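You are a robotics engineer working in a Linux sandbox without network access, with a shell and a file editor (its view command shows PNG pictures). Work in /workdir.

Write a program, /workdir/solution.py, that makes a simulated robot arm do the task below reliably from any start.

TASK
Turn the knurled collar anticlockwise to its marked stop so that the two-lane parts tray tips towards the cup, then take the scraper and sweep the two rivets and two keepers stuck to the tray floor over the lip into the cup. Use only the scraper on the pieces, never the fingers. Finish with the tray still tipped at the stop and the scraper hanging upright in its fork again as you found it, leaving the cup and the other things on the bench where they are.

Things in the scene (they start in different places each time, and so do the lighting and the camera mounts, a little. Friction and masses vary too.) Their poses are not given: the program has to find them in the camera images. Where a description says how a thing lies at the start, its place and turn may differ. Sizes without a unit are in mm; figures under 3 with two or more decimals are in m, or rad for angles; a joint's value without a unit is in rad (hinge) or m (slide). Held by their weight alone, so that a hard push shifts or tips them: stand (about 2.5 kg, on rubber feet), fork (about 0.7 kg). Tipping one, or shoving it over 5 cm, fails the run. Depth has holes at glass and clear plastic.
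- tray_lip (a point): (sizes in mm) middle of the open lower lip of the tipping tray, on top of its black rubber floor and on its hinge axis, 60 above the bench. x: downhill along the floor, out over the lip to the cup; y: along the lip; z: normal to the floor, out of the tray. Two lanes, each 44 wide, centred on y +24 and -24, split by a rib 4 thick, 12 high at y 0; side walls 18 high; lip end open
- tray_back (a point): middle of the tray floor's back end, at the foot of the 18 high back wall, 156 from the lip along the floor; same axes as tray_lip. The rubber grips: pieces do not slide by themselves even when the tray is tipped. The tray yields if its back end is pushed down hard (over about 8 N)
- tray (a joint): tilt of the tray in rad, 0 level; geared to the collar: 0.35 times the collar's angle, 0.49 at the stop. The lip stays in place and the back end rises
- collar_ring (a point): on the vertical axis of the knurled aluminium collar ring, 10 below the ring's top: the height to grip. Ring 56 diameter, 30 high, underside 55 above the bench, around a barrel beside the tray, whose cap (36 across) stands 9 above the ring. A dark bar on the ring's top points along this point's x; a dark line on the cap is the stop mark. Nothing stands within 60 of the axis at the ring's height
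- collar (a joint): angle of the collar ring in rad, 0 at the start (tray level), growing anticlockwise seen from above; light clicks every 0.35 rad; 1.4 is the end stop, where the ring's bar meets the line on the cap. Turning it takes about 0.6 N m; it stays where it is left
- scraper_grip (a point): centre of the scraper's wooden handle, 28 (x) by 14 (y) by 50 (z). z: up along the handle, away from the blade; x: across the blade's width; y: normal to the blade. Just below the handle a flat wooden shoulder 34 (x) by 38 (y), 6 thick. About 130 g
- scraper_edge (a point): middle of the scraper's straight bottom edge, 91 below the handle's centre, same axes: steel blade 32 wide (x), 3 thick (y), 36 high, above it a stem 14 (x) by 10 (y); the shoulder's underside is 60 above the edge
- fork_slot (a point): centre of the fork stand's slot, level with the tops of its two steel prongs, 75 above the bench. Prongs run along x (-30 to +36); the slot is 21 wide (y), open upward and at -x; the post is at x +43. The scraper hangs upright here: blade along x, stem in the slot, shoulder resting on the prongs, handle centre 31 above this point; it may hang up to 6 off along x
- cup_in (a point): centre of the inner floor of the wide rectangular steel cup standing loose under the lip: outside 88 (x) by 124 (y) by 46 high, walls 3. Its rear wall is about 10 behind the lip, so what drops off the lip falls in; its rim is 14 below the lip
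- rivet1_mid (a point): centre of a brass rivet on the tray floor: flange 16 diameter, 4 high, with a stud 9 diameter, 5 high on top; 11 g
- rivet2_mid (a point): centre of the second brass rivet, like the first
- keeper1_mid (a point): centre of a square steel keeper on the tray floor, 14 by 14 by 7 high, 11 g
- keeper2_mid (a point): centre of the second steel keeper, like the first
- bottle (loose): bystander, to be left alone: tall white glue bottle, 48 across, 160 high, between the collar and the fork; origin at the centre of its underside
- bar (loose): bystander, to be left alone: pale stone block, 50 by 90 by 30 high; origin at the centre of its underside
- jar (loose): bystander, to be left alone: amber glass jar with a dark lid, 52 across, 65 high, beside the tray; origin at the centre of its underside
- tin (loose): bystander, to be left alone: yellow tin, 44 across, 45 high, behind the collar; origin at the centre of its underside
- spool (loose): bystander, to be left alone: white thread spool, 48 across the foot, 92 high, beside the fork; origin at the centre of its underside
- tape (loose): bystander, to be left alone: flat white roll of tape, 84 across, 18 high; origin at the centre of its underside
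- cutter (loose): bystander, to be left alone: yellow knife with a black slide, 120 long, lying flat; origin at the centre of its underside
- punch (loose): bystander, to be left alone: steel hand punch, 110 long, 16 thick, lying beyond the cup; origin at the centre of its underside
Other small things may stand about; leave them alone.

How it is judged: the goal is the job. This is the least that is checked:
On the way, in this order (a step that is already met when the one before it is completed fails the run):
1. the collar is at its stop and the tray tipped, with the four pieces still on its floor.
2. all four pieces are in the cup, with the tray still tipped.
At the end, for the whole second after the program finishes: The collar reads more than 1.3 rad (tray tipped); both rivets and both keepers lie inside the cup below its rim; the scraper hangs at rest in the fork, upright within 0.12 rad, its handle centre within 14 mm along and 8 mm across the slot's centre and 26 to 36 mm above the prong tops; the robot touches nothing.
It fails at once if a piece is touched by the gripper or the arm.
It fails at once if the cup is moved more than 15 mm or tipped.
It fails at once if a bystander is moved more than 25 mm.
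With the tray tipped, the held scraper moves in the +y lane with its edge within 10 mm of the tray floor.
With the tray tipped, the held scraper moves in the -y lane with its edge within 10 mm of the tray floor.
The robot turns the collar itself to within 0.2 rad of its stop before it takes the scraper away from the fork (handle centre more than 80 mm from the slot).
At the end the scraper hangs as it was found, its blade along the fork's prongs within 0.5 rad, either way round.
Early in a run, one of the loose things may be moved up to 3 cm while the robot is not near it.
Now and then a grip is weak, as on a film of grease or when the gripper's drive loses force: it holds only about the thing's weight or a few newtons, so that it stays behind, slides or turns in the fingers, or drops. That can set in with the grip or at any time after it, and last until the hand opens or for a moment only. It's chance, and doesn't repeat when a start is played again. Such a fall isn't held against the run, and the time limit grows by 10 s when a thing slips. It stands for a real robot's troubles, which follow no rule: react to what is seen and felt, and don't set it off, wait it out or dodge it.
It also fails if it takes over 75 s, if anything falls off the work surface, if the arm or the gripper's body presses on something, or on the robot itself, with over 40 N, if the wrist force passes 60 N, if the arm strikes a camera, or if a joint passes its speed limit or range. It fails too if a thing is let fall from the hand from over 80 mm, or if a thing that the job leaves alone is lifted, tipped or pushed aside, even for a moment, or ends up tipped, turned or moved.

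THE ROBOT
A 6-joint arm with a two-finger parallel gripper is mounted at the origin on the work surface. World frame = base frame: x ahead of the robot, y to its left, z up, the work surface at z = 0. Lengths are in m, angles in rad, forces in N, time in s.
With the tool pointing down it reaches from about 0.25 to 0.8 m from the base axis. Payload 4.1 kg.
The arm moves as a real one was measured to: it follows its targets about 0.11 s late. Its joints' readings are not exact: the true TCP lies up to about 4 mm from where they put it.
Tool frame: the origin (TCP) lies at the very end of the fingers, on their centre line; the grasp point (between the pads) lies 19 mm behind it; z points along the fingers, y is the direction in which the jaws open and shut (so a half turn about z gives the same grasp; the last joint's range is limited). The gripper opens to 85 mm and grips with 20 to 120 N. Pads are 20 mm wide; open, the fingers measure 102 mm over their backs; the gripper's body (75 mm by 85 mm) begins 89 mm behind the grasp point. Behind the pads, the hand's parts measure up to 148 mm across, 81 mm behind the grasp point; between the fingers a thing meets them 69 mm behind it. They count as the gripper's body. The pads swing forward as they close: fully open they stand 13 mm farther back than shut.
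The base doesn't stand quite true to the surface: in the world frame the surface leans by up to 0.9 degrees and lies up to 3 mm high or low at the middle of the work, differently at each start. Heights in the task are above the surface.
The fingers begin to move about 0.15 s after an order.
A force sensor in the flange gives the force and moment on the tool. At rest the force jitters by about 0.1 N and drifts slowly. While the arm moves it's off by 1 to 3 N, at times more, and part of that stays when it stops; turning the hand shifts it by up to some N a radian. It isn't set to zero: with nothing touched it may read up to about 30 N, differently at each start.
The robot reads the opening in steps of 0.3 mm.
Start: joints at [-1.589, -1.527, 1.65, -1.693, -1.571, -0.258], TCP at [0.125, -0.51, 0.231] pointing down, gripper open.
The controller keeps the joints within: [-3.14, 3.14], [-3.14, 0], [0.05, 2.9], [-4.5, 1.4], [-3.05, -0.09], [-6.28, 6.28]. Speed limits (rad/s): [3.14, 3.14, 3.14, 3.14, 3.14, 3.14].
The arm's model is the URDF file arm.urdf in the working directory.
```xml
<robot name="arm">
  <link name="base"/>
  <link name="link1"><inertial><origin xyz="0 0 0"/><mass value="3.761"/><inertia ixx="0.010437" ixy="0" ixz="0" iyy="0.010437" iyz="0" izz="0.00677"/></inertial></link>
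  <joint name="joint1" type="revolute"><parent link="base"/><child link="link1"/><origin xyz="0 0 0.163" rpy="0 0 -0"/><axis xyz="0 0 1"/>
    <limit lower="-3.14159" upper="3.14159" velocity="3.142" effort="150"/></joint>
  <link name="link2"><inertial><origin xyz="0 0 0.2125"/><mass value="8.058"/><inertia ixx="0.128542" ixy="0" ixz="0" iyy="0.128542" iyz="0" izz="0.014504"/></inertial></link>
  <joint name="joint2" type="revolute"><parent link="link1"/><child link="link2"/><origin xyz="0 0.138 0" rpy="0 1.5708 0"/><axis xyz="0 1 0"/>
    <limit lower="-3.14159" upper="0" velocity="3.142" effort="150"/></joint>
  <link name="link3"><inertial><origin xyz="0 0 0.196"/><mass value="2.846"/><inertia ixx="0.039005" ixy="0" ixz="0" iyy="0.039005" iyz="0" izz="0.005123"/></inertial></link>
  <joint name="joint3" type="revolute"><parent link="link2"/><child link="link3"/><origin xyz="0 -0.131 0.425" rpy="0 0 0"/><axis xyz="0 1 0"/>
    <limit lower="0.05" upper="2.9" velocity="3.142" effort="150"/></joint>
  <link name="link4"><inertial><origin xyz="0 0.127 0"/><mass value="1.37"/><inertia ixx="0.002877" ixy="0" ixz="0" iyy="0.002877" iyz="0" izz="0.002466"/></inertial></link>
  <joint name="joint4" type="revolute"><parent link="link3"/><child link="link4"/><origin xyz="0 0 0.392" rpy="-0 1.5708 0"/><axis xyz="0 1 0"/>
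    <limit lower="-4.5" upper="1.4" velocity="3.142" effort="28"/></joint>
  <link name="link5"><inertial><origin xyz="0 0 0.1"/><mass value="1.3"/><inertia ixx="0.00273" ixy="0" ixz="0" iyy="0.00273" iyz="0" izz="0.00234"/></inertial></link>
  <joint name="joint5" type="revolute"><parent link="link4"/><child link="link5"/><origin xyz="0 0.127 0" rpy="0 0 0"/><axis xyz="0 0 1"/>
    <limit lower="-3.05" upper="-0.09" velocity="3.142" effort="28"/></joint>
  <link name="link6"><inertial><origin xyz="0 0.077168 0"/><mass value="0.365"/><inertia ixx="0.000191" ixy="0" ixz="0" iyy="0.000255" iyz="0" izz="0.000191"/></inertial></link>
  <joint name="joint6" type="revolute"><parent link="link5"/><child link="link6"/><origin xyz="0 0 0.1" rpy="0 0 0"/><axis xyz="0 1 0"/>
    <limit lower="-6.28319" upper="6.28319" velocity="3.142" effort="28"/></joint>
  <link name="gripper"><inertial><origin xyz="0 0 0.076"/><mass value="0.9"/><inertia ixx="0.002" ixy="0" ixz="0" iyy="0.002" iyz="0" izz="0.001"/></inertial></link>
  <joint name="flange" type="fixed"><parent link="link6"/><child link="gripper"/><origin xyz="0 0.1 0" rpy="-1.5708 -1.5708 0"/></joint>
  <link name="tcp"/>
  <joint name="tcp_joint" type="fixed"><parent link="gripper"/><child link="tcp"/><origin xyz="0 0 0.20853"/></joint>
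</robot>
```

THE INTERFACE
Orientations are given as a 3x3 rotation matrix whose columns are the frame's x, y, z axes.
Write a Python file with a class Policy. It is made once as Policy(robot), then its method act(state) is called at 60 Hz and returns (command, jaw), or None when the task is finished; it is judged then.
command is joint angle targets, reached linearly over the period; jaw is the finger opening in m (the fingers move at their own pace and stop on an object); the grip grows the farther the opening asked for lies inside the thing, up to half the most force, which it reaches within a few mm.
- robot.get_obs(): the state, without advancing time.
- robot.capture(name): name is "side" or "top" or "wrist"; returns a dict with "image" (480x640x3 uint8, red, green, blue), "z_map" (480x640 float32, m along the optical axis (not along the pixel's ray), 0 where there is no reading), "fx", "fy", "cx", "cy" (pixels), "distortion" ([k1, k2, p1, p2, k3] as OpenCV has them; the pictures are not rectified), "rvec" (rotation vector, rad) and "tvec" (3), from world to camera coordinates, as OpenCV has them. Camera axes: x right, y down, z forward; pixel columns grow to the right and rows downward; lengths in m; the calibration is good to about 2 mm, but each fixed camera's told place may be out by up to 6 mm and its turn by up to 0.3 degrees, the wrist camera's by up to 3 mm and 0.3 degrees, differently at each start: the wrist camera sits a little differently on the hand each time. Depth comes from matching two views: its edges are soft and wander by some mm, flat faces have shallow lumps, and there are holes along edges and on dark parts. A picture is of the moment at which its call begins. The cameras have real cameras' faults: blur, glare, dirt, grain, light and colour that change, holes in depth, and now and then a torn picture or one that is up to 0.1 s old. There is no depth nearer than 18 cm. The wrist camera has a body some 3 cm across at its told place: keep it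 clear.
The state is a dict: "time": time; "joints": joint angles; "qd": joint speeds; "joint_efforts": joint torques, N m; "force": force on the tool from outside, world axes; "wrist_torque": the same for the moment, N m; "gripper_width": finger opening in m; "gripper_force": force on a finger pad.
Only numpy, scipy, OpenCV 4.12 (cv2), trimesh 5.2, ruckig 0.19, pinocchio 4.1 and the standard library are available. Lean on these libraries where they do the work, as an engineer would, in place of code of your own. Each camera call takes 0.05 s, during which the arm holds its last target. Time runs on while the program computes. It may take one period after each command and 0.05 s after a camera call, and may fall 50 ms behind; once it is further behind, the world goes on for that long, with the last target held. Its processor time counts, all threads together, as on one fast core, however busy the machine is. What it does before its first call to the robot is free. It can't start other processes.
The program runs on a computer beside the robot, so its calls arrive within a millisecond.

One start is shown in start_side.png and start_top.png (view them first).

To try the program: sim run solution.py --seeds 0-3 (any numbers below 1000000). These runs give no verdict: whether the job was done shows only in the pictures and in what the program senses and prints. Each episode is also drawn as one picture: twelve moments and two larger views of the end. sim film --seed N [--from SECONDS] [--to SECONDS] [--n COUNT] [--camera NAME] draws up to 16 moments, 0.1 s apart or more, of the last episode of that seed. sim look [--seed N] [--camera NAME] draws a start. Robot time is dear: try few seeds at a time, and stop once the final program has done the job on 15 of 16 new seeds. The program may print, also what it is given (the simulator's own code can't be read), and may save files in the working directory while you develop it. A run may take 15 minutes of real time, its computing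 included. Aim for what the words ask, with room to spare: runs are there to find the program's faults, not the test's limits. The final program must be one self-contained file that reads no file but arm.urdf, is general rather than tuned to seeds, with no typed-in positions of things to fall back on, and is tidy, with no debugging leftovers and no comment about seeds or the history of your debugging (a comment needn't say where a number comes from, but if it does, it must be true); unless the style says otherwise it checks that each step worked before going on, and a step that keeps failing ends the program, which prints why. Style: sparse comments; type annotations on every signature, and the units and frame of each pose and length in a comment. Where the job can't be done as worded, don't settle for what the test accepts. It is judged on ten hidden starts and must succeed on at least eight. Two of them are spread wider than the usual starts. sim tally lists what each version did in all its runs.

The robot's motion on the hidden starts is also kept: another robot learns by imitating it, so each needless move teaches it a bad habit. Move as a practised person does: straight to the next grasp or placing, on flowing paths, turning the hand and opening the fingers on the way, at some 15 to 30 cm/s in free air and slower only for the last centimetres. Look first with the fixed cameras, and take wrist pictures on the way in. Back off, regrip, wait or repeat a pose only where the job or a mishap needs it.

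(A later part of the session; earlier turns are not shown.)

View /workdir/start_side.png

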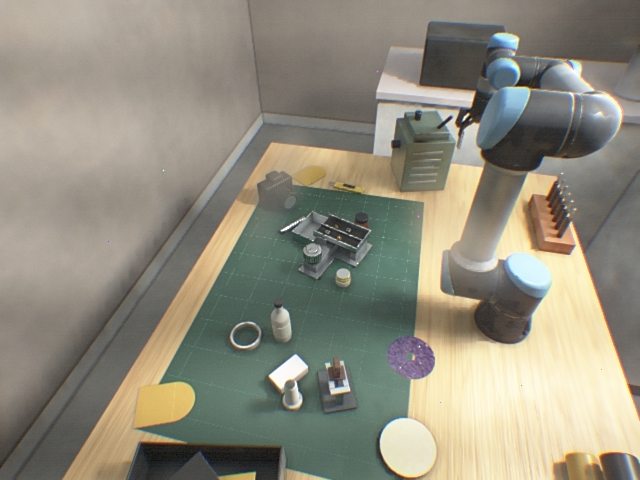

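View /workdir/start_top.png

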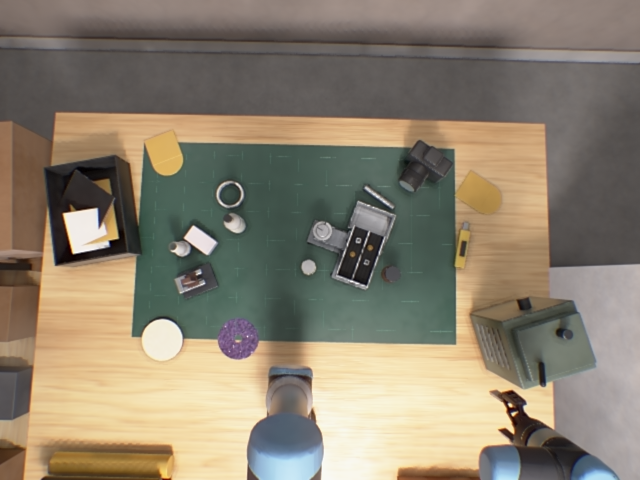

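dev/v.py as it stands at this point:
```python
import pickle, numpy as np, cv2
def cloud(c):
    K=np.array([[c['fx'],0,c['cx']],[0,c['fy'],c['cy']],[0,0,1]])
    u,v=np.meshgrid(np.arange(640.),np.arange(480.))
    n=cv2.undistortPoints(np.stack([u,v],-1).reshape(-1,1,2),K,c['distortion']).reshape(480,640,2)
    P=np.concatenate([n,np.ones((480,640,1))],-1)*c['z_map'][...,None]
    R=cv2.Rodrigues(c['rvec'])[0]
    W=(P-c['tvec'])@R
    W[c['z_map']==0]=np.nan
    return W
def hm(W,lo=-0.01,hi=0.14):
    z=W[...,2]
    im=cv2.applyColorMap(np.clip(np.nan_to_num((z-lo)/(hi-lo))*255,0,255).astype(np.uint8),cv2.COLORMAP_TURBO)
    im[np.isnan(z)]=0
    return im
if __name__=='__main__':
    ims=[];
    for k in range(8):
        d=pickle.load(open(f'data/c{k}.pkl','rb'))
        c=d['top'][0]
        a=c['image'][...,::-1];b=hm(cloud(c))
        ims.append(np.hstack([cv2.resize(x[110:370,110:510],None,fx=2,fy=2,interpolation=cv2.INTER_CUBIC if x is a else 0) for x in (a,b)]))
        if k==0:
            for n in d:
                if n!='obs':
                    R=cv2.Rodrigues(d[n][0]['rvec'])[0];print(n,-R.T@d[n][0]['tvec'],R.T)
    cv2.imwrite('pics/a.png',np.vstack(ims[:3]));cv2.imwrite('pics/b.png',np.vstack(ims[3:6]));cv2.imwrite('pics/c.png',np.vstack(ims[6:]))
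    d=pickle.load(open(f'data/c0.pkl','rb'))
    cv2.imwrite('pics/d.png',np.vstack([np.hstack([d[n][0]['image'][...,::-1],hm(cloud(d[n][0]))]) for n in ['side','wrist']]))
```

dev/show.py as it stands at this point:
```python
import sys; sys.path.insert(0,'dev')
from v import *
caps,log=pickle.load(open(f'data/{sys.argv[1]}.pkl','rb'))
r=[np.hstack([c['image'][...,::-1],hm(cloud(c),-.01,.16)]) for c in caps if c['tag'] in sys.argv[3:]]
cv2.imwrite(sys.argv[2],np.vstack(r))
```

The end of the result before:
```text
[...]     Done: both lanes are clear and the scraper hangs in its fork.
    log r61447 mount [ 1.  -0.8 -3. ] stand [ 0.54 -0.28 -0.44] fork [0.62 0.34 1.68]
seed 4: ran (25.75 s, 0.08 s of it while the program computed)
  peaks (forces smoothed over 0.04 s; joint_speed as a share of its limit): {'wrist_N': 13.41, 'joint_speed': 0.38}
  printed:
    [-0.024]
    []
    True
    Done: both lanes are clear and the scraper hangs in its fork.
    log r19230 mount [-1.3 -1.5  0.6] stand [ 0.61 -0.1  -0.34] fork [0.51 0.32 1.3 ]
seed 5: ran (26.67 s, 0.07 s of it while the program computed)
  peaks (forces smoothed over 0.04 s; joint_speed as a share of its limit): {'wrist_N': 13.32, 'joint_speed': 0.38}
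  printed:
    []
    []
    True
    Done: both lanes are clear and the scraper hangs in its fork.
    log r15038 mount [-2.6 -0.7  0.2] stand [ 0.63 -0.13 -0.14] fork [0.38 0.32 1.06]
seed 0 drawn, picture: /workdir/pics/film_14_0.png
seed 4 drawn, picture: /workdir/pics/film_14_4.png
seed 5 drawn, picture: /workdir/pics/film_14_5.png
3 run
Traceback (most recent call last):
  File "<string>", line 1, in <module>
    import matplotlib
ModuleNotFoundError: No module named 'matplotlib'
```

```bash
cd /workdir; cat > dev/lg.py <<'E'
import sys,pickle,numpy as np
np.set_printoptions(precision=2,suppress=True,linewidth=200,floatmode='fixed',sign=' ')
caps,log=pickle.load(open(f'data/{sys.argv[1]}.pkl','rb'));a,b,n=float(sys.argv[2]),float(sys.argv[3]),int(sys.argv[4])
L=[l for l in log if a<=l['time']<=b];f0=L[0]
for l in L[::n]: print(f"{l['time']:.2f} {l['tag'][-26:]:26}",(l['hand'][:3]*1000).round(1),f"{l['hand'][3]:.3f} {l['cmd'][3]:.3f}",l['force']-f0['force'],l['wrist_torque']-f0['wrist_torque'],f"w{l['gripper_width']*1000:.1f} g{l['gripper_force']:.0f}")
E
cat > dev/sheet.py <<'E'
import sys; sys.path.insert(0,'dev')
from v import *
caps,log=pickle.load(open(f'data/{sys.argv[1]}.pkl','rb'))
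r=[]
for i,c in enumerate(caps):
    print(i,round(c['obs']['time'],2),c['cam'],c['tag'])
    if (len(sys.argv)>3 and str(i) in sys.argv[3:]) or (len(sys.argv)==3 and c['cam']=='wrist' and i>3):
        im=np.hstack([c['image'][...,::-1],hm(cloud(c),-.01,.3)]);cv2.putText(im,f"{i} {c['obs']['time']:.1f}",(5,20),0,.7,(0,0,255),2);r.append(im)
if len(r)%2: r.append(r[0]*0)
im=np.vstack([np.hstack(r[i:i+2]) for i in range(0,len(r),2)]);cv2.imwrite(sys.argv[2],cv2.resize(im,None,fx=.78,fy=.78,interpolation=cv2.INTER_AREA))
E
python dev/sheet.py r61447 pics/a.png; python dev/lg.py r61447 3 25 6
```

View /workdir/pics/a.png

View /workdir/pics/film_14_0.png

```text
0 0.0 wrist survey
1 0.05 wrist survey
2 0.1 wrist survey
3 0.15 top survey/look
4 3.07 wrist tip_tray/retry/look
5 7.35 wrist tip_tray/look
6 9.97 wrist take_scraper/retry/look
7 14.57 wrist sweep/retry/look
8 16.33 wrist sweep/look
9 17.65 wrist sweep/look
10 21.13 wrist hang_scraper/look
11 23.08 wrist hang_scraper/look
12 23.13 side 
13 23.18 top 
3.00 tip_tray/move              [ 557.80 -147.50  178.10] -2.712 -2.712 [ 0.00  0.00  0.00] [ 0.00  0.00  0.00] w84.9 g0
3.15 tip_tray/move              [ 557.90 -147.50  172.20] -2.712 -2.712 [ 0.36  0.55 -0.70] [-0.01  0.02  0.01] w84.9 g0
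3.25 tip_tray/move              [ 557.90 -147.40  168.60] -2.712 -2.712 [ 0.50  0.32  1.46] [-0.02 -0.00 -0.00] w84.9 g0
3.35 tip_tray/move              [ 557.20 -146.60  158.70] -2.712 -2.712 [ 0.04 -0.31  0.95] [-0.02  0.00  0.02] w84.9 g0
3.45 tip_tray/move              [ 555.80 -145.10  144.70] -2.712 -2.712 [-0.08  0.71  0.97] [ 0.01  0.01 -0.01] w84.9 g0
3.55 tip_tray/move              [ 554.40 -143.70  129.90] -2.712 -2.712 [ 0.51  0.14 -0.50] [ 0.03  0.02  0.01] w84.9 g0
3.65 tip_tray/move              [ 553.40 -142.70  115.00] -2.712 -2.712 [-0.35  0.88 -0.26] [ 0.04  0.02 -0.01] w84.9 g0
3.75 tip_tray/move              [ 553.00 -142.30  100.00] -2.712 -2.712 [ 0.16  0.85 -0.29] [ 0.03  0.02  0.01] w84.9 g0
3.85 tip_tray/move              [ 552.90 -142.30   85.00] -2.712 -2.712 [ 0.69  0.51  0.38] [ 0.02  0.01  0.01] w84.9 g0
3.95 tip_tray/move              [ 552.80 -142.20   70.60] -2.712 -2.712 [ 0.20  1.07 -0.88] [ 0.01  0.01  0.00] w84.9 g0
4.05 tip_tray/grip/wait         [ 552.60 -142.10   61.10] -2.712 -2.712 [ 0.30  0.76 -0.87] [ 0.03  0.01  0.02] w84.9 g0
4.15 tip_tray/grip/wait         [ 552.60 -142.20   58.20] -2.712 -2.712 [ 0.13  0.81 -0.16] [ 0.03 -0.00  0.01] w84.9 g0
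4.25 tip_tray/grip/wait         [ 552.70 -142.20   57.80] -2.712 -2.712 [ 0.43  0.84 -0.04] [ 0.03 -0.00  0.03] w76.7 g0
4.35 tip_tray/grip/wait         [ 552.80 -142.20   57.80] -2.712 -2.712 [ 0.36  0.66  0.00] [ 0.02 -0.00  0.01] w61.7 g0
4.45 tip_tray/grip/wait         [ 552.90 -142.10   58.40] -2.712 -2.712 [-6.91  4.90 14.00] [ 1.41  2.21  0.02] w52.5 g60
4.55 tip_tray/turn_collar/move  [ 552.80 -142.10   58.50] -2.711 -2.686 [-6.23  4.85 13.72] [ 1.36  2.08 -0.17] w52.5 g60
4.65 tip_tray/turn_collar/move  [ 552.80 -142.10   58.50] -2.687 -2.606 [-6.32  4.78 13.66] [ 1.37  2.10 -0.53] w52.5 g60
4.75 tip_tray/turn_collar/move  [ 552.80 -142.10   58.50] -2.616 -2.489 [-6.71  4.54 14.23] [ 1.37  2.06 -0.53] w52.5 g60
4.85 tip_tray/turn_collar/move  [ 552.90 -142.10   58.50] -2.510 -2.369 [-6.17  5.19 13.25] [ 1.35  2.03 -0.43] w52.5 g60
4.95 tip_tray/turn_collar/move  [ 552.90 -142.10   58.50] -2.392 -2.249 [-5.34  6.48 12.10] [ 1.29  1.91 -0.35] w52.5 g60
5.05 tip_tray/turn_collar/move  [ 552.90 -142.20   58.50] -2.273 -2.129 [-6.31  6.74 13.09] [ 1.23  1.95 -0.53] w52.5 g61
5.15 tip_tray/turn_collar/move  [ 552.90 -142.20   58.50] -2.153 -2.009 [-7.69  7.17 12.12] [ 1.16  1.91 -0.41] w52.5 g61
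5.25 tip_tray/turn_collar/move  [ 552.90 -142.20   58.50] -2.033 -1.889 [-6.26  6.31 12.24] [ 0.98  1.82 -0.40] w52.5 g61
5.35 tip_tray/turn_collar/move  [ 553.00 -142.30   58.50] -1.913 -1.769 [-6.60  8.75 13.22] [ 1.02  1.79 -0.51] w52.5 g61
5.45 tip_tray/turn_collar/move  [ 553.00 -142.30   58.50] -1.793 -1.649 [-7.31  9.05 12.39] [ 0.99  1.70 -0.39] w52.5 g61
5.55 tip_tray/turn_collar/move  [ 553.00 -142.30   58.50] -1.673 -1.529 [-6.99  9.47 12.50] [ 0.86  1.58 -0.42] w52.5 g61
5.65 tip_tray/turn_collar/move  [ 553.00 -142.30   58.50] -1.553 -1.420 [-8.42  9.90 12.16] [ 0.91  1.56 -0.50] w52.5 g61
5.75 tip_tray/turn_collar/move  [ 553.10 -142.20   58.50] -1.445 -1.358 [-8.12  9.81 11.70] [ 0.91  1.46 -0.39] w52.5 g61
5.85 tip_tray/turn_collar/move  [ 553.10 -142.20   58.50] -1.376 -1.339 [-8.35 10.33 11.03] [ 0.93  1.40 -0.33] w52.5 g61
5.95 tip_tray/turn_collar/move  [ 553.10 -142.20   58.50] -1.346 -1.324 [-7.85 10.21 10.93] [ 0.89  1.33 -0.29] w52.5 g61
6.05 tip_tray/turn_collar/move  [ 553.10 -142.20   58.50] -1.328 -1.309 [-8.61 10.44 11.03] [ 0.90  1.36 -0.33] w52.5 g61
6.15 tip_tray/turn_collar/move  [ 553.10 -142.20   58.50] -1.313 -1.294 [-8.52 10.54 10.86] [ 0.91  1.36 -0.39] w52.5 g61
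6.25 tip_tray/turn_collar/move  [ 553.10 -142.30   58.50] -1.298 -1.279 [-7.89  9.79  9.00] [ 0.61  1.04 -0.60] w52.5 g61
6.35 tip_tray/turn_collar/move  [ 553.10 -142.30   58.40] -1.283 -1.264 [-7.29  9.77  8.29] [ 0.53  0.89 -0.72] w52.5 g61
6.45 tip_tray/release/wait      [ 553.10 -142.30   58.40] -1.269 -1.273 [-7.18  9.68  7.27] [ 0.49  0.82 -0.66] w52.5 g61
6.55 tip_tray/release/wait      [ 553.10 -142.30   58.50] -1.272 -1.273 [-6.61  8.55  2.09] [ 0.23  0.64 -0.19] w52.5 g62
6.65 tip_tray/move              [ 553.00 -142.20   58.20] -1.273 -1.273 [-5.92  7.63  0.01] [-0.03  0.48  0.03] w63.4 g0
6.75 tip_tray/move              [ 553.00 -142.20   59.00] -1.273 -1.273 [-5.96  7.87 -0.44] [-0.02  0.48  0.03] w78.4 g0
6.85 tip_tray/move              [ 552.90 -142.20   64.50] -1.273 -1.273 [-5.30  7.66 -1.07] [-0.02  0.49  0.03] w84.9 g0
6.95 tip_tray/move              [ 553.00 -142.20   76.60] -1.273 -1.273 [-6.38  7.67 -0.47] [-0.03  0.49  0.04] w84.9 g0
7.05 tip_tray/move              [ 553.20 -142.30   91.20] -1.273 -1.273 [-6.00  7.17 -0.13] [-0.02  0.48  0.03] w84.9 g0
7.15 tip_tray/move              [ 553.20 -142.30  106.20] -1.273 -1.273 [-5.66  8.18  0.23] [-0.04  0.49  0.03] w84.9 g0
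7.25 tip_tray/move              [ 553.30 -142.30  121.20] -1.273 -1.273 [-6.33  7.94 -1.50] [-0.04  0.49  0.03] w84.9 g0
7.35 take_scraper/move          [ 553.30 -142.30  136.20] -1.273 -1.273 [-5.31  7.76 -0.01] [-0.02  0.49  0.04] w84.9 g0
7.50 take_scraper/move          [ 553.20 -142.30  153.30] -1.273 -1.273 [-6.09  7.98 -1.26] [-0.01  0.49  0.04] w84.9 g0
7.60 take_scraper/move          [ 553.20 -142.20  166.40] -1.273 -1.273 [-5.90  7.93 -1.32] [-0.02  0.47  0.03] w84.9 g0
7.70 take_scraper/move          [ 553.30 -142.00  181.20] -1.273 -1.275 [-6.23  7.60 -1.39] [-0.10  0.49  0.04] w84.9 g0
7.80 take_scraper/move          [ 554.10 -137.60  196.20] -1.276 -1.282 [-5.94  6.89  0.00] [-0.20  0.52  0.03] w84.9 g0
7.90 take_scraper/move          [ 556.30 -123.70  207.40] -1.282 -1.294 [-6.19  7.04  1.04] [-0.22  0.51  0.04] w84.9 g0
8.00 take_scraper/move          [ 559.90 -100.30  212.40] -1.292 -1.306 [-6.85  6.68  0.06] [-0.09  0.49  0.03] w84.9 g0
8.10 take_scraper/move          [564.00 -73.30 214.40] -1.304 -1.318 [-5.70  7.41  0.30] [-0.04  0.46  0.04] w84.9 g0
8.20 take_scraper/move          [568.10 -45.70 215.90] -1.316 -1.330 [-6.76  7.84  0.09] [-0.04  0.46  0.03] w84.9 g0
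8.30 take_scraper/move          [572.30 -18.20 217.30] -1.328 -1.342 [-4.95  6.86 -0.27] [-0.04  0.47  0.04] w84.9 g0
8.40 take_scraper/move          [ 576.50    9.40  218.70] -1.340 -1.354 [-5.61  6.82  0.68] [-0.04  0.46  0.04] w84.9 g0
8.50 take_scraper/move          [ 580.70   37.00  220.20] -1.352 -1.366 [-5.52  7.51 -0.29] [-0.03  0.45  0.04] w84.9 g0
8.60 take_scraper/move          [ 584.90   64.60  221.70] -1.364 -1.379 [-5.03  6.41 -0.85] [-0.05  0.45  0.03] w84.9 g0
8.70 take_scraper/move          [ 589.10   92.10  223.20] -1.376 -1.391 [-5.44  6.25  0.18] [-0.02  0.45  0.04] w84.9 g0
8.80 take_scraper/move          [ 593.30  119.70  224.60] -1.388 -1.403 [-4.57  7.49 -0.72] [-0.02  0.44  0.03] w84.9 g0
8.90 take_scraper/move          [ 597.50  147.30  226.10] -1.400 -1.415 [-5.14  6.20 -0.63] [-0.04  0.44  0.03] w84.9 g0
9.00 take_scraper/move          [ 601.70  174.90  227.50] -1.412 -1.427 [-5.38  6.19  0.64] [-0.03  0.45  0.03] w84.9 g0
9.10 take_scraper/move          [ 605.90  202.50  229.00] -1.425 -1.439 [-5.70  6.78 -0.33] [-0.02  0.44  0.04] w84.9 g0
9.20 take_scraper/move          [ 610.10  230.00  230.40] -1.437 -1.451 [-4.72  6.24 -0.80] [-0.03  0.43  0.04] w84.9 g0
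9.30 take_scraper/move          [ 614.30  257.60  231.90] -1.449 -1.463 [-5.13  6.62 -0.88] [-0.03  0.42  0.04] w84.9 g0
9.40 take_scraper/move          [ 618.40  285.00  233.30] -1.461 -1.474 [-5.83  7.06  0.98] [ 0.02  0.41  0.03] w84.9 g0
9.50 take_scraper/move          [ 622.20  309.40  233.00] -1.471 -1.480 [-5.15  8.19  1.00] [ 0.13  0.41  0.03] w84.9 g0
9.60 take_scraper/move          [ 624.60  326.10  225.60] -1.478 -1.483 [-3.33  7.37  2.35] [ 0.11  0.39  0.02] w84.9 g0
9.70 take_scraper/move          [ 625.60  334.10  211.40] -1.481 -1.483 [-4.21  8.25 -0.37] [ 0.10  0.39  0.04] w84.9 g0
9.80 take_scraper/move          [ 625.70  336.00  199.20] -1.483 -1.483 [-4.48  7.74 -0.56] [ 0.01  0.40  0.03] w84.9 g0
9.90 take_scraper/move          [ 625.80  336.30  193.10] -1.483 -1.483 [-5.05  7.67 -0.03] [-0.01  0.40  0.04] w84.9 g0
10.05 take_scraper/move          [ 625.90  336.40  187.30] -1.483 -1.481 [-4.77  7.85 -0.40] [-0.01  0.41  0.04] w84.9 g0
10.15 take_scraper/move          [ 625.80  336.70  183.80] -1.480 -1.459 [-4.07  7.80  0.68] [-0.04  0.36  0.04] w84.9 g0
10.25 take_scraper/move          [ 624.00  338.40  174.60] -1.462 -1.429 [-5.56  7.57  0.66] [-0.03  0.39  0.03] w74.0 g0
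10.35 take_scraper/move          [ 621.00  341.00  161.60] -1.435 -1.409 [-4.86  6.60 -0.41] [-0.01  0.43  0.03] w59.0 g0
10.45 take_scraper/move          [ 618.70  343.20  147.50] -1.414 -1.407 [-5.48  8.50 -0.32] [ 0.02  0.47  0.05] w44.0 g0
10.55 take_scraper/move          [ 618.10  343.80  132.70] -1.408 -1.407 [-4.65  7.50  0.74] [ 0.00  0.46  0.03] w39.9 g0
10.65 take_scraper/move          [ 618.10  343.90  117.70] -1.407 -1.407 [-4.54  6.99  0.83] [-0.02  0.44  0.05] w39.9 g0
10.75 take_scraper/move          [ 618.00  343.90  103.80] -1.407 -1.407 [-5.38  6.83 -0.02] [-0.02  0.45  0.04] w39.9 g0
10.85 take_scraper/grip/wait     [ 617.90  343.90   95.70] -1.407 -1.407 [-5.36  7.30 -0.99] [-0.01  0.44  0.04] w39.9 g0
10.95 take_scraper/grip/wait     [ 618.00  343.90   93.80] -1.407 -1.407 [-4.95  7.57 -0.20] [ 0.00  0.45  0.04] w39.9 g0
11.05 take_scraper/grip/wait     [ 618.10  343.90   93.60] -1.407 -1.407 [-4.96  7.68 -0.11] [-0.00  0.43  0.04] w29.0 g0
11.15 take_scraper/grip/wait     [ 618.20  344.00   93.60] -1.407 -1.407 [-4.21  7.71  0.03] [-0.00  0.27  0.04] w14.0 g0
11.25 sweep/move                 [ 618.20  344.00   93.80] -1.407 -1.407 [-4.93  7.54  1.61] [ 0.01  0.45  0.04] w11.9 g60
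11.35 sweep/move                 [ 618.00  343.90   94.60] -1.407 -1.407 [-5.43  7.60 -2.32] [-0.02  0.45  0.03] w11.9 g59
11.45 sweep/move                 [ 617.80  343.80  101.10] -1.407 -1.407 [-5.10  7.17 -3.69] [-0.01  0.44  0.04] w11.9 g59
11.55 sweep/move                 [ 617.80  343.70  115.60] -1.407 -1.407 [-5.26  7.56 -3.16] [-0.01  0.46  0.05] w11.9 g59
11.65 sweep/move                 [ 617.80  343.70  137.80] -1.407 -1.407 [-4.51  7.35 -1.43] [-0.02  0.44  0.04] w11.9 g59
11.75 sweep/move                 [ 617.90  343.70  164.90] -1.407 -1.407 [-4.74  6.25 -1.59] [-0.00  0.45  0.03] w11.9 g59
11.85 sweep/move                 [ 617.90  343.60  192.90] -1.407 -1.409 [-5.58  6.99 -1.06] [ 0.02  0.44  0.05] w11.9 g59
11.95 sweep/move                 [ 617.20  341.10  220.40] -1.409 -1.419 [-3.23  7.88 -1.62] [ 0.14  0.42  0.05] w11.9 g59
12.05 sweep/move                 [ 614.90  331.50  242.60] -1.417 -1.436 [-4.86  9.20 -1.51] [ 0.17  0.41  0.04] w11.9 g59
12.15 sweep/move                 [ 610.70  313.60  256.20] -1.433 -1.460 [-3.52  8.70 -0.71] [ 0.18  0.38  0.04] w11.9 g59
12.25 sweep/move                 [ 605.20  288.70  261.40] -1.455 -1.484 [-4.57  9.28 -0.90] [ 0.06  0.36  0.03] w11.9 g59
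12.35 sweep/move                 [ 599.00  261.90  261.80] -1.479 -1.508 [-3.79  8.61 -1.92] [ 0.05  0.32  0.04] w11.9 g59
12.45 sweep/move                 [ 592.80  234.90  261.40] -1.503 -1.532 [-5.96  7.95 -0.47] [ 0.04  0.27  0.02] w11.9 g59
12.55 sweep/move                 [ 586.70  207.90  260.80] -1.527 -1.556 [-4.45  8.81 -0.65] [ 0.05  0.21  0.02] w11.9 g59
12.65 sweep/move                 [ 580.50  180.90  260.30] -1.551 -1.580 [-3.90  7.96 -1.15] [ 0.06  0.18  0.01] w11.9 g59
12.75 sweep/move                 [ 574.40  153.90  259.70] -1.575 -1.604 [-5.23  7.05 -0.75] [ 0.06  0.14  0.00] w11.9 g59
12.85 sweep/move                 [ 568.20  126.90  259.20] -1.599 -1.628 [-4.62  7.56 -1.43] [ 0.05  0.10 -0.02] w11.9 g59
12.95 sweep/move                 [ 562.00   99.90  258.60] -1.623 -1.652 [-3.72  6.60 -0.92] [ 0.03  0.04 -0.02] w11.9 g59
13.05 sweep/move                 [ 555.90   72.90  258.10] -1.647 -1.676 [-3.37  6.75 -1.42] [ 0.05 -0.01 -0.02] w11.9 g59
13.15 sweep/move                 [ 549.70   45.90  257.50] -1.671 -1.700 [-2.44  6.84 -1.90] [ 0.03 -0.06 -0.02] w11.9 g59
13.25 sweep/move                 [ 543.60   18.90  257.00] -1.695 -1.724 [-3.07  7.54 -1.85] [ 0.01 -0.08 -0.05] w11.9 g59
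13.35 sweep/move                 [537.40  -8.10 256.50] -1.719 -1.748 [-1.92  6.99 -1.40] [ 0.01 -0.13 -0.05] w11.9 g59
13.45 sweep/move                 [531.30 -35.10 255.90] -1.743 -1.772 [-3.14  8.10 -0.37] [-0.00 -0.16 -0.06] w11.9 g59
13.55 sweep/move                 [525.10 -62.10 255.30] -1.768 -1.796 [-3.21  7.64 -1.82] [-0.02 -0.22 -0.06] w11.9 g59
13.65 sweep/move                 [519.00 -89.10 254.80] -1.792 -1.820 [-3.45  6.90 -2.38] [-0.04 -0.25 -0.08] w11.9 g59
13.75 sweep/move                 [ 512.80 -116.10  254.20] -1.816 -1.844 [-2.89  7.26 -1.56] [-0.06 -0.30 -0.08] w11.9 g59
13.85 sweep/move                 [ 506.70 -143.10  253.70] -1.840 -1.868 [-3.20  6.76 -1.38] [-0.06 -0.33 -0.10] w11.9 g59
13.95 sweep/move                 [ 500.50 -170.00  253.10] -1.864 -1.891 [-3.80  6.19 -1.31] [-0.12 -0.36 -0.09] w11.9 g59
14.05 sweep/move                 [ 494.70 -195.40  252.60] -1.886 -1.908 [-2.87  6.29 -1.97] [-0.25 -0.40 -0.09] w11.9 g59
14.15 sweep/move                 [ 489.60 -215.20  251.10] -1.904 -1.916 [-2.19  6.12 -1.27] [-0.33 -0.44 -0.09] w11.9 g59
14.25 sweep/move                 [ 483.80 -225.60  244.50] -1.914 -1.918 [-1.56  4.66 -1.24] [-0.33 -0.47 -0.08] w13.6 g9
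14.35 sweep/move                 [ 478.20 -227.50  235.40] -1.918 -1.918 [-2.15  5.70 -2.54] [-0.22 -0.44 -0.10] w11.6 g65
14.45 sweep/wait                 [ 475.60 -227.10  230.80] -1.918 -1.918 [-2.36  5.84 -2.40] [-0.18 -0.45 -0.13] w11.6 g65
14.55 sweep/wait                 [ 475.20 -227.10  230.00] -1.918 -1.918 [-2.12  5.80 -1.72] [-0.19 -0.46 -0.12] w11.6 g65
14.70 sweep/move                 [ 475.10 -227.00  229.70] -1.918 -1.918 [-1.68  5.47 -1.37] [-0.21 -0.49 -0.13] w11.6 g65
14.80 sweep/move                 [ 473.20 -225.90  227.10] -1.918 -1.919 [-1.55  5.35 -0.63] [-0.20 -0.52 -0.12] w11.6 g65
14.90 sweep/move                 [ 468.80 -223.40  220.30] -1.919 -1.919 [-2.67  5.57 -2.26] [-0.16 -0.45 -0.13] w11.6 g65
15.00 sweep/move                 [ 465.20 -221.80  214.00] -1.919 -1.919 [-2.44  5.62 -2.14] [-0.17 -0.45 -0.13] w11.6 g65
15.10 sweep/move                 [ 462.40 -220.70  208.60] -1.919 -1.919 [-2.14  6.44 -1.24] [-0.17 -0.45 -0.13] w11.6 g65
15.20 sweep/move                 [ 460.60 -220.00  203.30] -1.919 -1.919 [-3.01  5.88 -1.80] [-0.13 -0.33 -0.12] w11.6 g65
15.30 sweep/move                 [ 464.60 -221.50  199.30] -1.919 -1.919 [-2.15  5.65  5.39] [ 0.02 -0.09 -0.14] w11.6 g67
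15.40 sweep/move                 [ 472.00 -224.20  194.80] -1.919 -1.919 [-1.59  5.45  6.49] [ 0.00 -0.11 -0.14] w11.6 g67
15.50 sweep/move                 [ 480.20 -227.20  190.10] -1.919 -1.919 [-1.26  5.14  7.41] [ 0.00 -0.06 -0.12] w11.6 g67
15.60 sweep/move                 [ 488.40 -230.20  185.40] -1.919 -1.919 [-0.88  4.91  8.18] [ 0.03 -0.02 -0.13] w11.6 g67
15.70 sweep/move                 [ 496.70 -233.20  180.70] -1.919 -1.919 [-1.04  5.55  9.26] [ 0.05  0.01 -0.14] w11.6 g67
15.80 sweep/move                 [ 503.00 -236.30  177.40] -1.919 -1.919 [-0.70  6.78  1.76] [ 0.12 -0.53 -0.20] w11.6 g66
15.90 sweep/move                 [ 502.20 -239.90  179.50] -1.919 -1.919 [-0.98  6.55 -3.54] [-0.15 -0.63 -0.15] w11.6 g66
16.00 sweep/move                 [ 495.70 -244.50  188.40] -1.918 -1.919 [ 1.82 13.69 -3.48] [ 2.44 -1.83 -0.87] w11.6 g65
16.10 sweep/move                 [ 484.00 -253.30  203.30] -1.918 -1.919 [-1.24  5.59 -2.28] [-0.24 -0.46 -0.11] w11.6 g65
16.20 sweep/move                 [ 472.30 -262.00  218.50] -1.919 -1.919 [-2.62  5.07 -2.36] [-0.23 -0.37 -0.11] w11.6 g65
16.30 sweep/move                 [ 464.10 -267.70  228.80] -1.919 -1.919 [-2.34  4.92 -1.91] [-0.23 -0.35 -0.11] w11.6 g65
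16.45 sweep/move                 [ 459.70 -270.70  234.20] -1.919 -1.919 [-2.07  5.80 -2.14] [-0.18 -0.45 -0.12] w11.6 g65
16.55 sweep/move                 [ 458.20 -270.40  232.20] -1.919 -1.919 [-1.69  6.11 -1.19] [-0.18 -0.50 -0.12] w11.6 g65
16.65 sweep/move                 [ 454.40 -269.00  224.70] -1.919 -1.919 [-1.99  5.77 -1.64] [-0.18 -0.46 -0.12] w11.6 g65
16.75 sweep/move                 [ 450.30 -267.40  216.80] -1.919 -1.919 [-2.41  6.11 -1.94] [-0.18 -0.45 -0.13] w11.6 g65
16.85 sweep/move                 [ 447.30 -266.30  211.00] -1.919 -1.919 [-1.86  5.77 -1.10] [-0.18 -0.46 -0.13] w11.6 g65
16.95 sweep/move                 [ 444.70 -265.40  205.60] -1.919 -1.919 [-2.44  5.03 -1.89] [-0.31 -0.37 -0.09] w11.6 g65
17.05 sweep/move                 [ 445.30 -265.50  200.80] -1.919 -1.919 [-2.89  5.61 -1.22] [-0.24 -0.27 -0.09] w11.6 g65
17.15 sweep/move                 [ 451.50 -267.80  196.50] -1.919 -1.919 [-2.53  6.15  3.75] [-0.11 -0.16 -0.12] w11.6 g66
17.25 sweep/move                 [ 459.50 -270.80  192.00] -1.919 -1.919 [-2.09  5.44  5.18] [-0.13 -0.12 -0.11] w11.6 g66
17.35 sweep/move                 [ 467.80 -273.80  187.30] -1.919 -1.919 [-1.54  5.22  5.74] [-0.15 -0.08 -0.10] w11.6 g66
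17.45 sweep/move                 [ 476.10 -276.80  182.70] -1.919 -1.919 [-1.86  4.96  6.70] [-0.19 -0.02 -0.09] w11.6 g67
17.55 sweep/move                 [ 484.40 -279.90  178.00] -1.919 -1.919 [-1.23  5.71  7.35] [-0.22  0.01 -0.06] w11.6 g67
17.65 hang_scraper/move          [ 492.70 -282.90  173.40] -1.919 -1.919 [-1.11  5.23  8.57] [-0.28  0.07 -0.05] w11.6 g67
17.80 hang_scraper/move          [ 502.00 -286.30  168.40] -1.919 -1.919 [-1.66  4.82  6.77] [-0.42  0.05 -0.02] w11.6 g67
17.90 hang_scraper/move          [ 505.80 -287.50  169.00] -1.919 -1.919 [-2.55  4.60 -4.17] [-0.88 -0.33  0.06] w11.6 g65
18.00 hang_scraper/move          [ 506.30 -287.80  178.40] -1.919 -1.919 [-3.23  4.80 -4.16] [-0.83 -0.31  0.03] w11.6 g65
18.10 hang_scraper/move          [ 505.40 -287.20  196.40] -1.919 -1.917 [-2.89  5.36 -3.69] [-0.21 -0.52 -0.14] w11.6 g65
18.20 hang_scraper/move          [ 504.30 -284.80  220.70] -1.917 -1.909 [-2.96  3.39 -2.91] [-0.35 -0.41 -0.08] w11.6 g65
18.30 hang_scraper/move          [ 504.50 -275.90  241.50] -1.911 -1.894 [-1.59  4.22 -0.85] [-0.34 -0.36 -0.07] w11.6 g65
18.40 hang_scraper/move          [ 506.70 -258.30  253.90] -1.897 -1.872 [-2.52  4.88 -0.85] [-0.32 -0.33 -0.06] w11.6 g65
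18.50 hang_scraper/move          [ 511.10 -233.40  258.40] -1.877 -1.850 [-3.19  4.97 -2.01] [-0.17 -0.35 -0.09] w11.6 g65
18.60 hang_scraper/move          [ 515.90 -206.30  259.30] -1.855 -1.828 [-3.91  6.74 -2.10] [-0.13 -0.35 -0.10] w11.6 g65
18.70 hang_scraper/move          [ 520.90 -179.00  259.60] -1.832 -1.806 [-1.95  5.43 -2.34] [-0.11 -0.33 -0.09] w11.6 g65
18.80 hang_scraper/move          [ 526.00 -151.80  259.80] -1.810 -1.783 [-2.93  7.23 -1.33] [-0.09 -0.28 -0.08] w11.6 g65
18.90 hang_scraper/move          [ 531.00 -124.50  260.00] -1.788 -1.761 [-2.58  6.48 -2.07] [-0.06 -0.25 -0.08] w11.6 g65
19.00 hang_scraper/move          [536.10 -97.20 260.20] -1.766 -1.739 [-3.45  4.83 -2.13] [-0.05 -0.21 -0.07] w11.6 g65
19.10 hang_scraper/move          [541.10 -69.90 260.40] -1.743 -1.717 [-3.51  5.97 -1.63] [-0.02 -0.17 -0.06] w11.6 g65
19.20 hang_scraper/move          [546.20 -42.70 260.60] -1.721 -1.694 [-3.91  6.07 -0.70] [ 0.00 -0.13 -0.05] w11.6 g65
19.30 hang_scraper/move          [551.20 -15.40 260.80] -1.699 -1.672 [-4.64  6.27 -1.62] [-0.01 -0.08 -0.04] w11.6 g65
19.40 hang_scraper/move          [ 556.20   11.90  261.00] -1.677 -1.650 [-3.59  5.81 -3.29] [ 0.00 -0.05 -0.04] w11.6 g65
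19.50 hang_scraper/move          [ 561.30   39.20  261.20] -1.654 -1.628 [-3.48  6.74 -1.67] [ 0.01 -0.01 -0.02] w11.6 g65
19.60 hang_scraper/move          [ 566.30   66.40  261.30] -1.632 -1.606 [-3.05  7.03 -2.68] [ 0.01  0.03 -0.02] w11.6 g65
19.70 hang_scraper/move          [ 571.40   93.70  261.60] -1.610 -1.583 [-3.79  6.28 -2.57] [ 0.02  0.07 -0.02] w11.6 g65
19.80 hang_scraper/move          [ 576.40  121.00  261.80] -1.588 -1.561 [-4.60  7.26 -1.87] [ 0.03  0.10 -0.01] w11.6 g65
19.90 hang_scraper/move          [ 581.50  148.30  262.10] -1.566 -1.539 [-5.72  6.06 -1.48] [ 0.02  0.15  0.00] w11.6 g65
20.00 hang_scraper/move          [ 586.50  175.50  262.30] -1.543 -1.517 [-3.85  7.08 -2.26] [ 0.04  0.20  0.00] w11.6 g65
20.10 hang_scraper/move          [ 591.60  202.80  262.50] -1.521 -1.495 [-3.81  5.45 -1.88] [ 0.01  0.24  0.01] w11.6 g65
20.20 hang_scraper/move          [ 596.60  230.10  262.70] -1.499 -1.472 [-4.77  6.47 -0.98] [ 0.02  0.29  0.02] w11.6 g65
20.30 hang_scraper/move          [ 601.70  257.40  262.90] -1.477 -1.450 [-4.54  7.61 -1.12] [ 0.01  0.31  0.02] w11.6 g65
20.40 hang_scraper/move          [ 606.70  284.60  262.80] -1.455 -1.430 [-4.93  7.48 -0.37] [ 0.04  0.35  0.03] w11.6 g65
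20.50 hang_scraper/move          [ 611.40  309.70  258.40] -1.434 -1.416 [-5.66  7.60 -0.40] [ 0.13  0.38  0.03] w11.6 g65
20.60 hang_scraper/move          [ 614.70  328.40  246.40] -1.419 -1.409 [-4.01  8.20 -0.72] [ 0.17  0.42  0.03] w11.6 g65
20.70 hang_scraper/move          [ 616.50  338.60  230.10] -1.411 -1.407 [-4.31  8.29 -1.86] [ 0.13  0.41  0.04] w11.6 g65
20.80 hang_scraper/move          [ 617.30  342.50  213.40] -1.408 -1.407 [-5.40  7.34 -1.06] [ 0.05  0.44  0.04] w11.6 g65
20.90 hang_scraper/move          [ 617.60  343.40  198.00] -1.407 -1.407 [-5.07  7.49 -1.87] [ 0.00  0.45  0.04] w11.6 g65
21.00 hang_scraper/move          [ 617.70  343.60  183.10] -1.407 -1.407 [-5.70  7.25 -1.14] [-0.00  0.43  0.04] w11.6 g65
21.10 hang_scraper/move          [ 617.60  343.60  170.50] -1.407 -1.407 [-4.58  7.75 -1.72] [-0.02  0.43  0.03] w11.6 g65
21.25 hang_scraper/move          [ 617.60  343.60  163.70] -1.407 -1.407 [-4.84  7.59 -0.82] [-0.02  0.45  0.05] w11.6 g65
21.35 hang_scraper/move          [ 617.90  343.70  161.00] -1.407 -1.407 [-5.09  7.41  0.39] [-0.02  0.43  0.05] w11.6 g65
21.45 hang_scraper/move          [ 618.00  343.80  152.00] -1.407 -1.407 [-5.26  7.41 -0.20] [-0.00  0.45  0.04] w11.6 g65
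21.55 hang_scraper/move          [ 618.00  343.80  138.00] -1.407 -1.407 [-6.10  8.29 -0.66] [-0.01  0.43  0.04] w11.6 g65
21.65 hang_scraper/move          [ 618.00  343.80  123.00] -1.407 -1.407 [-5.22  8.64 -0.85] [-0.01  0.45  0.04] w11.6 g65
21.75 hang_scraper/move          [ 617.90  343.80  109.50] -1.407 -1.407 [-4.95  8.80 -1.86] [ 0.00  0.44  0.04] w11.6 g65
21.85 hang_scraper/move          [ 617.80  343.80  101.50] -1.407 -1.407 [-4.35  7.49 -0.65] [-0.02  0.44  0.05] w11.6 g65
21.95 hang_scraper/release/wait  [ 618.30  344.10   97.60] -1.407 -1.407 [-8.12  7.36 19.36] [-0.39  1.43  0.04] w11.6 g68
22.05 hang_scraper/release/wait  [ 619.30  344.30   97.40] -1.407 -1.407 [-9.34  6.37 28.94] [-0.70  1.81  0.06] w11.6 g69
22.15 hang_scraper/release/wait  [ 618.90  344.20   96.40] -1.407 -1.407 [-5.20  7.94 -0.87] [ 0.02  0.44  0.05] w17.7 g0
22.25 hang_scraper/move          [ 618.00  343.90   94.40] -1.407 -1.407 [-5.29  7.59 -0.52] [-0.00  0.45  0.04] w32.4 g0
22.35 hang_scraper/move          [ 617.90  343.80   97.60] -1.407 -1.407 [-5.26  8.27 -1.39] [-0.01  0.45  0.04] w47.4 g0
22.45 hang_scraper/move          [ 617.90  343.80  107.80] -1.407 -1.407 [-5.13  8.08 -0.99] [-0.00  0.45  0.03] w59.7 g0
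22.55 hang_scraper/move          [ 618.00  343.80  122.10] -1.407 -1.407 [-5.36  7.31 -1.42] [-0.02  0.45  0.05] w60.0 g0
22.65 hang_scraper/move          [ 618.00  343.80  137.10] -1.407 -1.407 [-5.80  7.46 -0.28] [-0.01  0.44  0.04] w60.0 g0
22.75 hang_scraper/move          [ 617.90  343.70  152.10] -1.407 -1.407 [-5.34  7.95 -0.15] [ 0.00  0.44  0.04] w60.0 g0
22.85 hang_scraper/move          [ 617.90  343.70  166.40] -1.407 -1.407 [-4.46  7.95 -0.39] [-0.01  0.45  0.04] w60.0 g0
22.95 hang_scraper/wait          [ 618.00  343.70  175.70] -1.407 -1.407 [-5.53  7.88  0.36] [-0.01  0.45  0.03] w60.0 g0
23.05 hang_scraper/wait          [ 617.90  343.70  178.30] -1.407 -1.407 [-5.44  7.20  0.06] [-0.03  0.45  0.04] w60.0 g0
```

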